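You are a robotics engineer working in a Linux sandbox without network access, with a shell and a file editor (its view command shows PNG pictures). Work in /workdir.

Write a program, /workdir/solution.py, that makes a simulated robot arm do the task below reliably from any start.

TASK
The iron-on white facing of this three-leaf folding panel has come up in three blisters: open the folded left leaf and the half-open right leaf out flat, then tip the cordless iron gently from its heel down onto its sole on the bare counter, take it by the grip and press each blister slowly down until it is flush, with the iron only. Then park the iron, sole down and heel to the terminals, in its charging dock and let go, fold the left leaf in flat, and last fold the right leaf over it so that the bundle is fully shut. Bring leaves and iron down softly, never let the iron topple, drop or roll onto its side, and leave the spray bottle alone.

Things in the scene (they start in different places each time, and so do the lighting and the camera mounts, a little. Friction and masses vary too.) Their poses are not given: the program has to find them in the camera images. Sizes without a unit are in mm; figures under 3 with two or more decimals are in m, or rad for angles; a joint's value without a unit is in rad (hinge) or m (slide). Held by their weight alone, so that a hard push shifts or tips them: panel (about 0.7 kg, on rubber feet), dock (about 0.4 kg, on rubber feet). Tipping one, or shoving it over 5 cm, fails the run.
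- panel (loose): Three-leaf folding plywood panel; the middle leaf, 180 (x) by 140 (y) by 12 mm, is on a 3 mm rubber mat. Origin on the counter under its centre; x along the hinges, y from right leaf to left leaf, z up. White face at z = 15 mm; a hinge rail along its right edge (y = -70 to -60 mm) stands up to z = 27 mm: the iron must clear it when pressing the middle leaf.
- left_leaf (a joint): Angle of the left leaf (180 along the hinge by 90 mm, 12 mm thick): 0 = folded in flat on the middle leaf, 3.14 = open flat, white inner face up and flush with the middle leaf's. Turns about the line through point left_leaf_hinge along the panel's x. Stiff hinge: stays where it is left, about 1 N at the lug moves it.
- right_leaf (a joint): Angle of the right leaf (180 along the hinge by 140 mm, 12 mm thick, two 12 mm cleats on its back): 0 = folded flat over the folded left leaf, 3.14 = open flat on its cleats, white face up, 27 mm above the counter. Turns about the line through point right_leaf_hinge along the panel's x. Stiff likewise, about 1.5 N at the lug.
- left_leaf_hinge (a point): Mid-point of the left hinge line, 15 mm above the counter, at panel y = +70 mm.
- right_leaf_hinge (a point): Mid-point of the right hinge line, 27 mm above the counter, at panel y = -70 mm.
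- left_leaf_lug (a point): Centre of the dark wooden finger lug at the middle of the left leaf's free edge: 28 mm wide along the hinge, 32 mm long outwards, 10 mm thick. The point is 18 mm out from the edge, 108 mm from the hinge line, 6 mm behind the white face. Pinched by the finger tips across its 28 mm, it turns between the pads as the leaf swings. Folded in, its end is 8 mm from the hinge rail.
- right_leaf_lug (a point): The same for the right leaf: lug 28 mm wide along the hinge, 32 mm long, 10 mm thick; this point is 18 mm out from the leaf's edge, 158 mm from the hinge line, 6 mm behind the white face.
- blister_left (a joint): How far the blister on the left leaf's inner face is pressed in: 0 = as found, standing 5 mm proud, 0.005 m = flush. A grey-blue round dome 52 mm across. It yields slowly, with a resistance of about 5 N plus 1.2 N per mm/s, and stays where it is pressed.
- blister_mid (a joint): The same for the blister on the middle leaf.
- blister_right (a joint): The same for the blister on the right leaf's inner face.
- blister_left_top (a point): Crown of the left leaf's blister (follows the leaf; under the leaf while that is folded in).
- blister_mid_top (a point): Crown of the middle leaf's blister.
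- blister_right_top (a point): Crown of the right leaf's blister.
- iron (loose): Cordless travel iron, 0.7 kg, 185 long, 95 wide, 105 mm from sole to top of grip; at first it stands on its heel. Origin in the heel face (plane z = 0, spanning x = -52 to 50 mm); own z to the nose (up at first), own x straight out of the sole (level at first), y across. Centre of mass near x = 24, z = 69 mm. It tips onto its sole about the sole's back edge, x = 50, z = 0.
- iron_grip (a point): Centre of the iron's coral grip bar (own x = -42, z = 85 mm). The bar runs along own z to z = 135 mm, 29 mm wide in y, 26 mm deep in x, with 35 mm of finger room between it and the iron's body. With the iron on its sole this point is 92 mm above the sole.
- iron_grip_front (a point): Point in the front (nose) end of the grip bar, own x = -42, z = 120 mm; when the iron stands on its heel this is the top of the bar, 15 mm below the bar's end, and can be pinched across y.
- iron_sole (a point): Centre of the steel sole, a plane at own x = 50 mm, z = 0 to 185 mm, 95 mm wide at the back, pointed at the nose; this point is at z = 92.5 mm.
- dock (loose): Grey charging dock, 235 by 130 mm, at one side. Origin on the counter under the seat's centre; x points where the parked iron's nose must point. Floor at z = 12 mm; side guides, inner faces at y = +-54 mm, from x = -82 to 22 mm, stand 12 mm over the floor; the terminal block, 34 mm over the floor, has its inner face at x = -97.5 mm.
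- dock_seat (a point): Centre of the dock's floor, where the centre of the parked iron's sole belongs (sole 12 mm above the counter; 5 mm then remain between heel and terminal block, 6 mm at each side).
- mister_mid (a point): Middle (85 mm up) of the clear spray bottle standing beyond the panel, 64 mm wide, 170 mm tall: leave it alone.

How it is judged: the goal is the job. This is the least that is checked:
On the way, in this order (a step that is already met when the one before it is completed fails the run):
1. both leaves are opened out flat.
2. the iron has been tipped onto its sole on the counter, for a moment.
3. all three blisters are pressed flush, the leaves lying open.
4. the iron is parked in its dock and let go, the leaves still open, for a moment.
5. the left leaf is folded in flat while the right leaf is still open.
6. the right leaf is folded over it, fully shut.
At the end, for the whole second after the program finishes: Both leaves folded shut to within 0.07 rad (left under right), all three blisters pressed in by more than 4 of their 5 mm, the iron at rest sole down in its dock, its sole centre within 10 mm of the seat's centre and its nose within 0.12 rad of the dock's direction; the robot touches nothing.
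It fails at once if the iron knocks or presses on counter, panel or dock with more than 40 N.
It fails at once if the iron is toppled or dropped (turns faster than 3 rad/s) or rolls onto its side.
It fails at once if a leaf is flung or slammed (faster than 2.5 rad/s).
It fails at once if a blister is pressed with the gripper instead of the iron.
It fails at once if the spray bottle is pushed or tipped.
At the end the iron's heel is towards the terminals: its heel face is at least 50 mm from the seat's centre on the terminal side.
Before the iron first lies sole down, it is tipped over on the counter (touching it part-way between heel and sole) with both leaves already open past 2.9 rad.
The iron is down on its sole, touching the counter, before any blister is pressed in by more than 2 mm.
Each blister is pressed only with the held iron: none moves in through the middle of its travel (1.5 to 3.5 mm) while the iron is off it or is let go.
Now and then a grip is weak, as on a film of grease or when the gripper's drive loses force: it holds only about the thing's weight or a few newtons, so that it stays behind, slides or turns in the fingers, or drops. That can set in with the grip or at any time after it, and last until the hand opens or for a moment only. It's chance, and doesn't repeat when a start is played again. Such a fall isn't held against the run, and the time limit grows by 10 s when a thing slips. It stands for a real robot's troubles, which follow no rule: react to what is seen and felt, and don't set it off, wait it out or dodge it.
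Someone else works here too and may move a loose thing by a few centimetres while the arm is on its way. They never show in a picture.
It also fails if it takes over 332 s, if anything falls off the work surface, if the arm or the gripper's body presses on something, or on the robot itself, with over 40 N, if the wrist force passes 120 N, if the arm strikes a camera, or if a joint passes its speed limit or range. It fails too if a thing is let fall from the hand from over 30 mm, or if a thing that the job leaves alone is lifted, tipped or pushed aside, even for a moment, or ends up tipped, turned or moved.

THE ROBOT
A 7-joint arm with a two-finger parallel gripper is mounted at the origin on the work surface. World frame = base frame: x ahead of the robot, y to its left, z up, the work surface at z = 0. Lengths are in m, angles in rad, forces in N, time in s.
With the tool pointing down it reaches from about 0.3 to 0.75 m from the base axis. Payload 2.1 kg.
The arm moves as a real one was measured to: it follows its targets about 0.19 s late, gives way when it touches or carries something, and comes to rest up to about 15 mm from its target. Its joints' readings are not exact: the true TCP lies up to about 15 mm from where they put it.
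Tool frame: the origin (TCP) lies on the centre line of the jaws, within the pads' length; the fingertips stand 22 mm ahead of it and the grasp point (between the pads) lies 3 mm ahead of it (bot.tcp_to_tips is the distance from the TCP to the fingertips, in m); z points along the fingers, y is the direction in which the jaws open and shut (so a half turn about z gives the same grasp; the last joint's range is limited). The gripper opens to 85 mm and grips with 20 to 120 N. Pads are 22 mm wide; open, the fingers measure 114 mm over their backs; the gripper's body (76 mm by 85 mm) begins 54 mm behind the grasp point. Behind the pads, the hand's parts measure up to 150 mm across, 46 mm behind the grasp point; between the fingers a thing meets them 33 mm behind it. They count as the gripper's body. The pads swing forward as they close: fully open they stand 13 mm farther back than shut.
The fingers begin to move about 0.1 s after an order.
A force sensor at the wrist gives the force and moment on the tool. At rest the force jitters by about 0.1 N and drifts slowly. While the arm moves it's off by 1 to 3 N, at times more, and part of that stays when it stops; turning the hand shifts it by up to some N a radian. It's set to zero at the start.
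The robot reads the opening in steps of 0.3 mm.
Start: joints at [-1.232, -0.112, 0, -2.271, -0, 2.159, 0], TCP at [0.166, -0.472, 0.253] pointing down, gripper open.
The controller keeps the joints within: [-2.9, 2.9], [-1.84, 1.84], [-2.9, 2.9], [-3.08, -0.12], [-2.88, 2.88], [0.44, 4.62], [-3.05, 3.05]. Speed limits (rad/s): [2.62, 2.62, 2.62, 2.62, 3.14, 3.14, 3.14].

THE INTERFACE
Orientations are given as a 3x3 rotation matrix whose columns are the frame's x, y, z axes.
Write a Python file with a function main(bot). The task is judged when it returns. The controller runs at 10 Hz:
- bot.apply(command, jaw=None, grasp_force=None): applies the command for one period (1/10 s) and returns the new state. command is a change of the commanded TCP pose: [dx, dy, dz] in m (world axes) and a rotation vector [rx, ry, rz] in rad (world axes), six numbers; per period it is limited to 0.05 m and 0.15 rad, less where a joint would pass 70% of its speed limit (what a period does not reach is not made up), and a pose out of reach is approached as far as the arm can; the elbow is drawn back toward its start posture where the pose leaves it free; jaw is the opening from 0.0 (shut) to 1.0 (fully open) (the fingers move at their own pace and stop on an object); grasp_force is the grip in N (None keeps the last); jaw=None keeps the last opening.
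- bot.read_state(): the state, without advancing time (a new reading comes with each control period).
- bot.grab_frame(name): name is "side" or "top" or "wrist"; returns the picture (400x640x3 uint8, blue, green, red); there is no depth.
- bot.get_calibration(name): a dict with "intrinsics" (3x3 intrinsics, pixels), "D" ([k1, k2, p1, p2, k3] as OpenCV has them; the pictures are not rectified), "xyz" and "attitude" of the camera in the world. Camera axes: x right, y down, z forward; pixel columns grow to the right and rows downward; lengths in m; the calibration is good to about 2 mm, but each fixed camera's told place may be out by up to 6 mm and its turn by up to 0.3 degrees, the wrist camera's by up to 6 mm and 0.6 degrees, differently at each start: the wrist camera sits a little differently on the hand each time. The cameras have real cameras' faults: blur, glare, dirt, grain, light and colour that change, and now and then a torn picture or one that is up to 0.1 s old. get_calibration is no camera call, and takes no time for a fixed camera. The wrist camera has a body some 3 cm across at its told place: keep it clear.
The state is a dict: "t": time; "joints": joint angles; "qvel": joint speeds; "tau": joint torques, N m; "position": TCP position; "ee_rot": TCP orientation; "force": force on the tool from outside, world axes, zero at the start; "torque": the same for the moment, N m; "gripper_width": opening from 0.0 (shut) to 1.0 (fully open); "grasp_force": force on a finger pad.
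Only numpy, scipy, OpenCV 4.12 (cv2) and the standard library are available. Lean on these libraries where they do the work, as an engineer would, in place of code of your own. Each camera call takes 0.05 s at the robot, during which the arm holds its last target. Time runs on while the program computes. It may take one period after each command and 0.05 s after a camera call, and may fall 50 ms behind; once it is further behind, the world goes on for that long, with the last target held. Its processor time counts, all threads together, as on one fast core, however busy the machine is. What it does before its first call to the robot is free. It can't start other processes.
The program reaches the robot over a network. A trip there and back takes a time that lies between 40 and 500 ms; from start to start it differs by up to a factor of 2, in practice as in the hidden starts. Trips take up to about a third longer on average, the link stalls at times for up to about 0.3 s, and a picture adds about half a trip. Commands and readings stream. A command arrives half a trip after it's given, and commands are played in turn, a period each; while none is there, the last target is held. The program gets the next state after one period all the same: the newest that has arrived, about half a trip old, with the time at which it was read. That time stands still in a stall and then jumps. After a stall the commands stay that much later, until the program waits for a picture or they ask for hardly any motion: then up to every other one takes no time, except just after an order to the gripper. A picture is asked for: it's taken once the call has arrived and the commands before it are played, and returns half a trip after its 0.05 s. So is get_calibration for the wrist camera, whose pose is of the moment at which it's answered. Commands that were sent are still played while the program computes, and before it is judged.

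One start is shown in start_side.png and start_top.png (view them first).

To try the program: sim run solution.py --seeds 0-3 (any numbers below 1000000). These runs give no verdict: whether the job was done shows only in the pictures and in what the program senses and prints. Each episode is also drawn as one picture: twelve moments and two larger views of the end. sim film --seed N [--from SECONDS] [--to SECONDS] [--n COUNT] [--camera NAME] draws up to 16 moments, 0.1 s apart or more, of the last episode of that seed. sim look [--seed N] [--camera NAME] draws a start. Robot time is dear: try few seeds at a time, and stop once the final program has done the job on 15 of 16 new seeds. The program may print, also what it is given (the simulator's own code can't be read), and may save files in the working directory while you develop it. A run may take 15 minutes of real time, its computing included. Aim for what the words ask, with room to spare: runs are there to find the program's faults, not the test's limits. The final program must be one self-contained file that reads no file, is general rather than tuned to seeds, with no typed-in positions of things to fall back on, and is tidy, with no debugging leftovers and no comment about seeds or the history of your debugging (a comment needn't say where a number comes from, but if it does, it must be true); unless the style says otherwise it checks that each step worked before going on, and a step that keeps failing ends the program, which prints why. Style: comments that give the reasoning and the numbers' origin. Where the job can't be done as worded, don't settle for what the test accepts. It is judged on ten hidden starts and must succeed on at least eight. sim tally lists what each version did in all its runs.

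View /workdir/start_side.png

View /workdir/start_top.png

```bash
cd /workdir; ls -la; sim --help; sim run --help; sim film --help; sim look --help; nproc; python3 --version; python3 -c "import scipy, numpy, cv2; print(scipy.__version__, numpy.__version__, cv2.__version__)"; pip list 2>/dev/null
```

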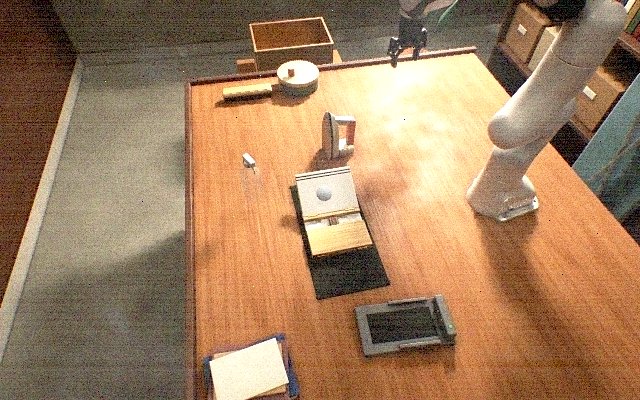

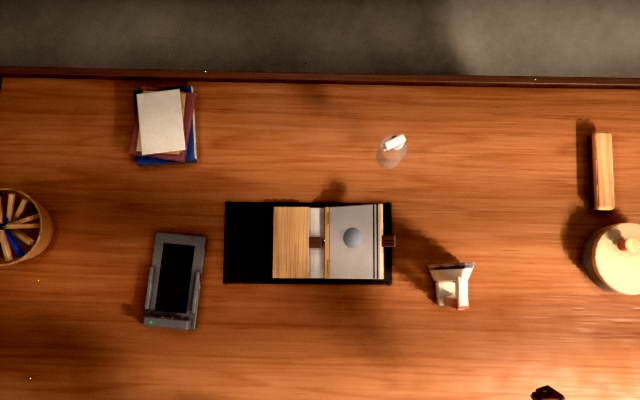

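```text
total 932
drwxr-xr-x  3 agent agent   4096 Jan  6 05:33 .
drwxr-xr-x 23 root  root    4096 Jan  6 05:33 ..
drwxr-xr-x  2 agent agent   4096 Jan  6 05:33 pics
-rw-r--r--  1 agent agent 602641 Jan  1  1970 start_side.png
-rw-r--r--  1 agent agent 331875 Jan  1  1970 start_top.png
usage: sim [-h] {run,look,film,tally} ...

positional arguments:
  {run,look,film,tally}

options:
  -h, --help            show this help message and exit
usage: sim run [-h] [--seeds SEEDS] [--film] program

positional arguments:
  program

options:
  -h, --help     show this help message and exit
  --seeds SEEDS
  --film
usage: sim film [-h] [--seed SEED] [--from START] [--to STOP] [--n N]
                [--camera CAMERA]

options:
  -h, --help       show this help message and exit
  --seed SEED
  --from START
  --to STOP
  --n N
  --camera CAMERA
usage: sim look [-h] [--seed SEED] [--camera CAMERA]

options:
  -h, --help       show this help message and exit
  --seed SEED
  --camera CAMERA
4
Python 3.13.15
1.16.1 2.3.5 4.12.0
```

```bash
cd /workdir; ls pics; for s in 0 1 2 3; do sim look --seed $s; done; sim look --seed 0 --camera wrist; ls -la pics; sim tally
```

```text
picture: /workdir/pics/look_1.png
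picture: /workdir/pics/look_2.png
picture: /workdir/pics/look_3.png
picture: /workdir/pics/look_4.png
picture: /workdir/pics/look_5.png
total 1656
drwxr-xr-x 2 agent agent   4096 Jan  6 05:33 .
drwxr-xr-x 3 agent agent   4096 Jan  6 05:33 ..
-rw-r--r-- 1 agent agent 329648 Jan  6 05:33 look_1.png
-rw-r--r-- 1 agent agent 335591 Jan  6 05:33 look_2.png
-rw-r--r-- 1 agent agent 322268 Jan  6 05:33 look_3.png
-rw-r--r-- 1 agent agent 387076 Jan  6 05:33 look_4.png
-rw-r--r-- 1 agent agent 304170 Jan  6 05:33 look_5.png
no runs yet
```

```bash
cd /workdir; python3 -c "
import cv2,numpy as np
a=[cv2.imread(f'pics/look_{i}.png') for i in range(1,6)]
print([x.shape for x in a])
cv2.imwrite('m.png',np.vstack([np.hstack(a[:2]),np.hstack(a[2:4]),np.hstack([a[4],a[4]*0])]))"
```

View /workdir/m.png

```text
[(400, 640, 3), (400, 640, 3), (400, 640, 3), (400, 640, 3), (400, 640, 3)]
```

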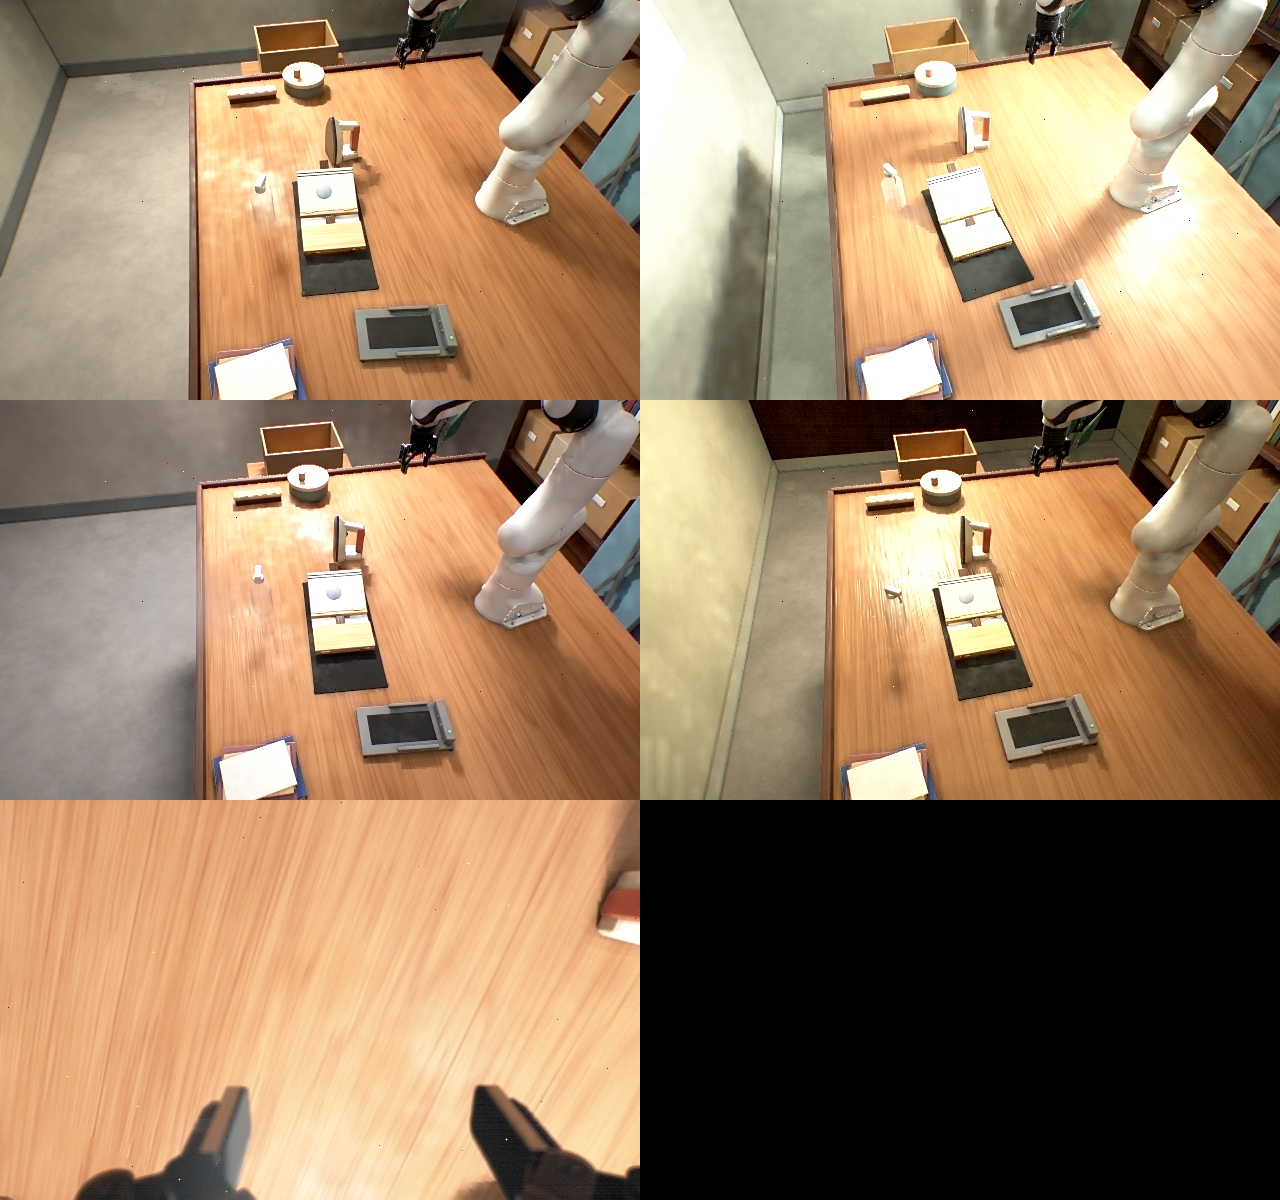

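```bash
cd /workdir; mkdir -p data dev; cat > dev/probe0.py <<'E'
import numpy as np, cv2, pickle, time, os
def main(bot):
    np.set_printoptions(precision=4,suppress=True,linewidth=160)
    s=bot.read_state(); print(s); print(bot.tcp_to_tips, [a for a in dir(bot) if not a.startswith('_')])
    out={}
    for n in ('side','top','wrist'):
        c=bot.get_calibration(n); print(n,c)
        out[n]=(bot.grab_frame(n),c)
        print(bot.read_state()['t'])
    out['s']=s
    k=len(os.listdir('/workdir/data'))
    pickle.dump(out,open(f'/workdir/data/p0_{k}.pkl','wb'))
E
sim run dev/probe0.py --seeds 0; ls data pics
```

```text
seed 0: ran (1.92 s)
  peaks (forces smoothed over 0.04 s; joint_speed as a share of its limit): {'wrist_N': 0.09, 'joint_speed': 0.0}
  printed:
    {'t': 0.0, 'joints': array([-1.232 , -0.1104,  0.    , -2.2707, -0.    ,  2.1591,  0.    ]), 'qvel': array([-0.0036, -0.0018, -0.0032, -0.0001,  0.0018,  0.0052, -0.0007]), 'tau': array([ -0.0086, -26.9572,  -0.1117,  22.8841,   0.6623,   2.3859,   0.053 ]), 'position': array([ 0.1662, -0.4715,  0.2528]), 'ee_rot': array([[ 0.3324, -0.9432, -0.0004],
           [-0.9432, -0.3324,  0.0011],
           [-0.0012,  0.    , -1.    ]]), 'force': array([0., 0., 0.]), 'torque': array([-0.0015, -0.001 , -0.0023]), 'grasp_force': 0.0, 'gripper_width': 0.9982435597189696}
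    0.022 ['PlanningError', 'apply', 'get_calibration', 'grab_frame', 'read_state', 'tcp_to_tips']
    side {'intrinsics': array([[396.5,   0. , 321. ],
           [  0. , 396.5, 210.4],
           [  0. ,   0. ,   1. ]]), 'D': array([0.0362, 0.    , 0.    , 0.    , 0.    ]), 'xyz': array([0.7418, 0.6988, 0.9765]), 'attitude': array([[-0.9786,  0.1498, -0.1409],
           [ 0.2052,  0.7598, -0.6169],
           [ 0.0146, -0.6327, -0.7743]])}
    0.1417
    top {'intrinsics': array([[493.2222,   0.    , 314.9444],
           [  0.    , 493.2222, 219.1667],
           [  0.    ,   0.    ,   1.    ]]), 'D': array([0.0107, 0.    , 0.    , 0.    , 0.    ]), 'xyz': array([ 0.4541, -0.0022,  1.2674]), 'attitude': array([[-0.0073, -0.9942,  0.1074],
           [-1.    ,  0.0071, -0.0026],
           [ 0.0019, -0.1075, -0.9942]])}
    0.3167
    wrist {'intrinsics': array([[392.59,   0.  , 325.17],
           [  0.  , 392.01, 199.06],
           [  0.  ,   0.  ,   1.  ]]), 'D': array([-0.0514,  0.0635,  0.0001,  0.0017, -0.0223]), 'xyz': array([ 0.1271, -0.3958,  0.3732]), 'attitude': array([[ 0.9433,  0.314 ,  0.108 ],
           [ 0.3321, -0.8921, -0.3064],
           [ 0.0001,  0.3249, -0.9457]])}
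    0.5833
1 run
data:
p0_0.pkl

pics:
look_1.png
look_2.png
look_3.png
look_4.png
look_5.png
```

```bash
cd /workdir; cat > dev/probe1.py <<'E'
import numpy as np, cv2, pickle, time, os
from scipy.spatial.transform import Rotation as Rot
def down(yaw,pitch=0):
    return Rot.from_euler('z',yaw).as_matrix()@Rot.from_euler('y',pitch).as_matrix()@np.diag([1.,-1,-1])
def main(bot):
    np.set_printoptions(precision=4,suppress=True,linewidth=160)
    s=bot.read_state(); log=[]; shots=[]
    C=dict(p=s['position'].copy(),R=s['ee_rot'].copy())
    def step(p,R,**k):
        s=bot.apply(np.r_[p-C['p'],Rot.from_matrix(R@C['R'].T).as_rotvec()],**k)
        C['p']=p.copy();C['R']=R.copy(); log.append((p.copy(),R.copy(),s)); return s
    def hold(n,**k):
        for i in range(n): step(C['p'],C['R'],**k)
    def move(p,R,v=0.25,w=0.9):
        p=np.array(p,float);p0=C['p'];R0=C['R'];rv=Rot.from_matrix(R@R0.T).as_rotvec()
        n=int(max(np.linalg.norm(p-p0)/v,np.linalg.norm(rv)/w)*15)+3
        for i in range(1,n+1):
            u=(1-np.cos(np.pi*i/n))/2
            step(p0+u*(p-p0),Rot.from_rotvec(u*rv).as_matrix()@R0)
        hold(8)
    def shot(tag,n='wrist'):
        im=bot.grab_frame(n); c=bot.get_calibration(n); shots.append(dict(tag=tag,cam=n,im=im,cal=c,s=bot.read_state()))
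    for n in ('side','top','top','wrist'): shot('start',n)
    hold(10,jaw=0.55); shot('j55'); hold(10,jaw=0); shot('j0'); hold(1,jaw=1)
    move([0.36,-0.33,0.33],down(0)); shot('iron0')
    move([0.42,-0.33,0.25],down(0)); shot('iron1')
    move([0.50,0.0,0.30],down(0)); shot('panel0')
    move([0.50,-0.08,0.26],down(-np.pi/2)); shot('panel1')
    move([0.48,0.34,0.26],down(0)); shot('dock0')
    shot('end','top'); shot('end','side')
    k=len(os.listdir('/workdir/data'))
    pickle.dump((shots,log),open(f'/workdir/data/p1_{k}.pkl','wb')); print(k)
E
sim run dev/probe1.py --seeds 0-2; ls data pics
```

```text
seed 0: ran (21.81 s)
  peaks (forces smoothed over 0.04 s; joint_speed as a share of its limit): {'wrist_N': 0.79, 'joint_speed': 0.25}
  printed:
    3
seed 1: ran (21.05 s)
  peaks (forces smoothed over 0.04 s; joint_speed as a share of its limit): {'wrist_N': 0.79, 'joint_speed': 0.25}
  printed:
    2
seed 2: ran (21.73 s)
  peaks (forces smoothed over 0.04 s; joint_speed as a share of its limit): {'wrist_N': 0.79, 'joint_speed': 0.25}
  printed:
    1
seed 0 drawn, picture: /workdir/pics/film_4_0.png
seed 1 drawn, picture: /workdir/pics/film_4_1.png
seed 2 drawn, picture: /workdir/pics/film_4_2.png
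3 run
data:
p0_0.pkl
p1_1.pkl
p1_2.pkl
p1_3.pkl

pics:
film_4_0.png
film_4_1.png
film_4_2.png
look_1.png
look_2.png
look_3.png
look_4.png
look_5.png
```

```bash
cd /workdir; cat > dev/mont.py <<'E'
import pickle,sys,cv2,numpy as np
def mont(ims,cols=3,out='m.png'):
    ims=list(ims)
    while len(ims)%cols: ims.append(ims[0]*0)
    cv2.imwrite(out,np.vstack([np.hstack(ims[i:i+cols]) for i in range(0,len(ims),cols)]))
if __name__=='__main__':
    shots,log=pickle.load(open(sys.argv[1],'rb'))
    mont([s['im'] for s in shots][1:],out=sys.argv[2])
E
python3 dev/mont.py data/p1_3.pkl m0.png;python3 dev/mont.py data/p1_2.pkl m1.png;python3 dev/mont.py data/p1_1.pkl m2.png
```

View /workdir/m0.png

View /workdir/m1.png

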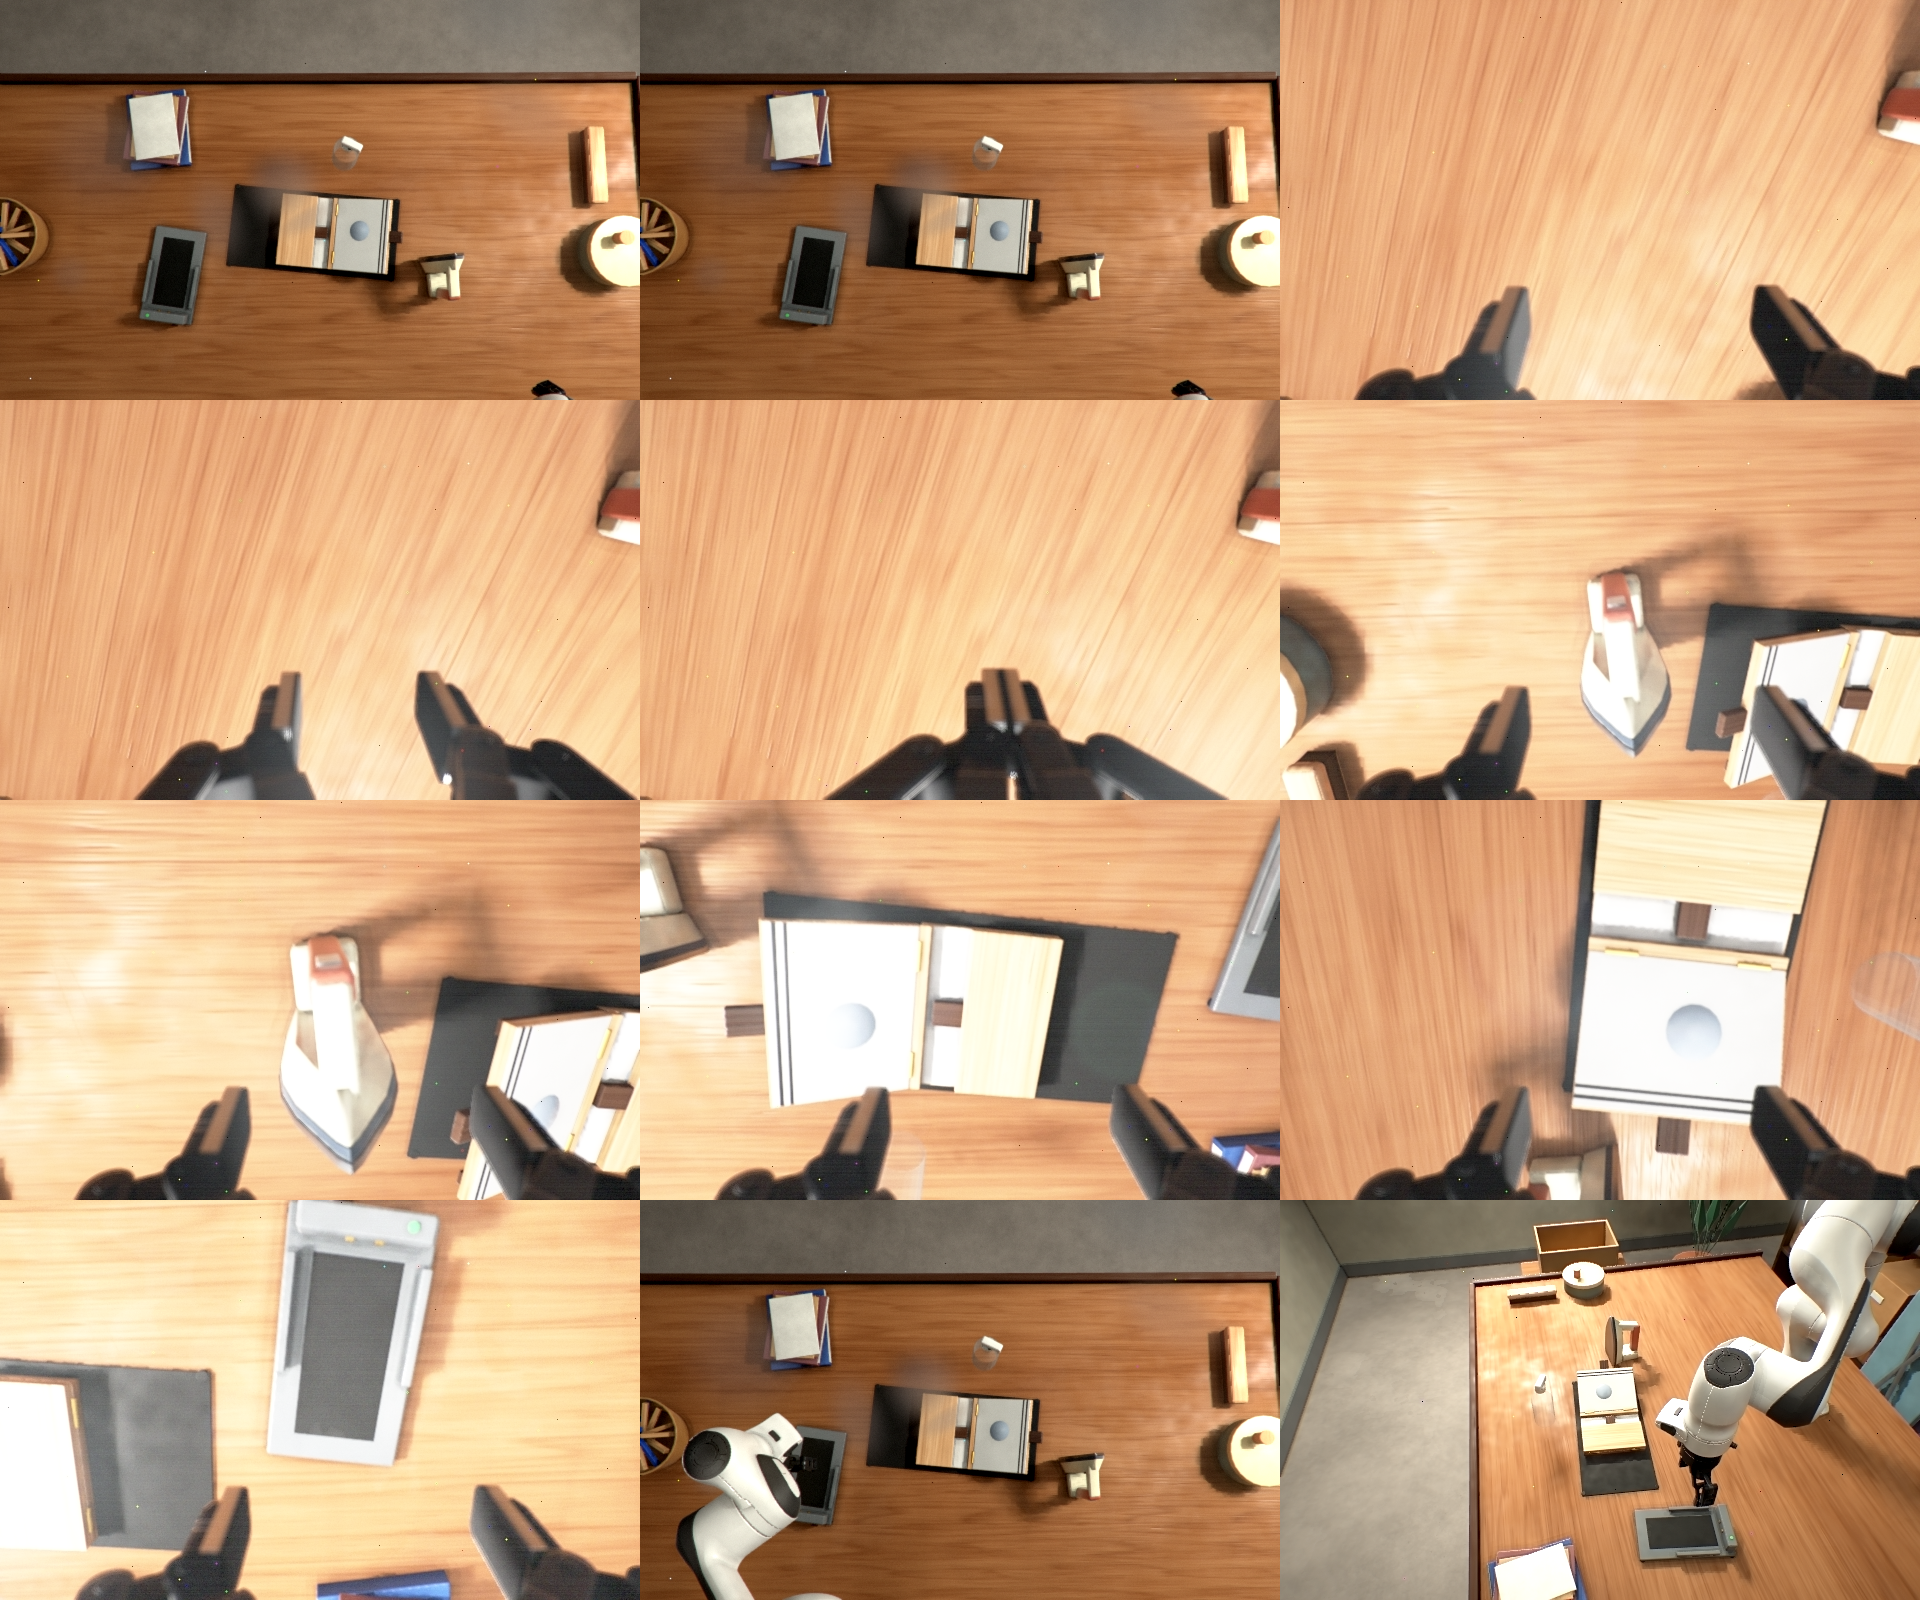

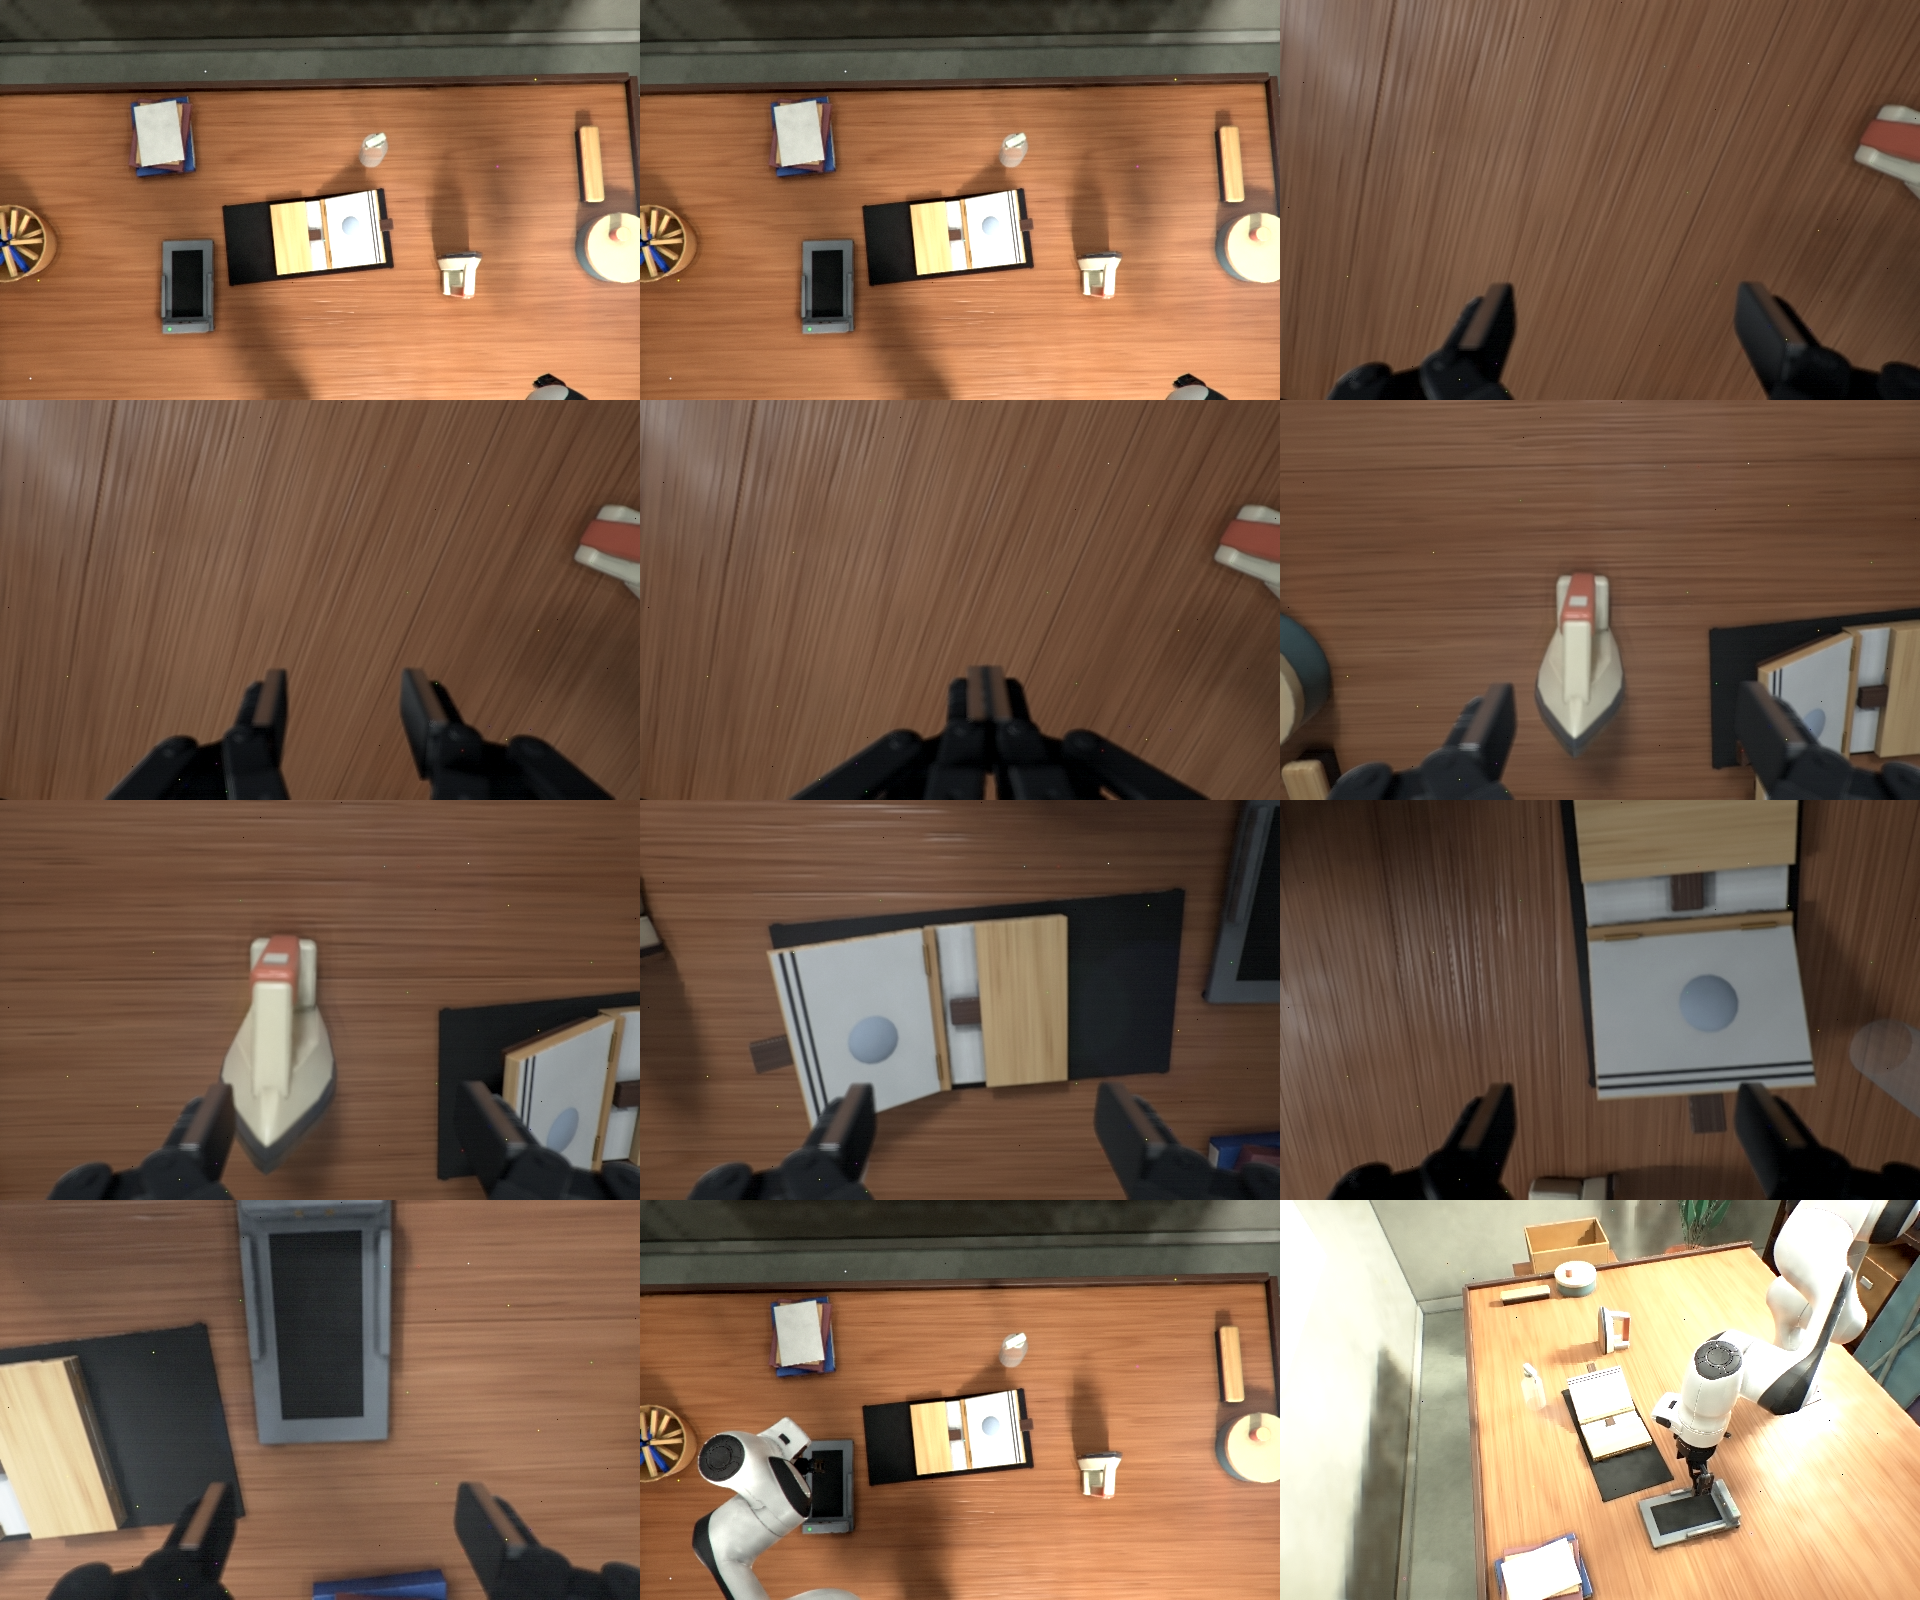

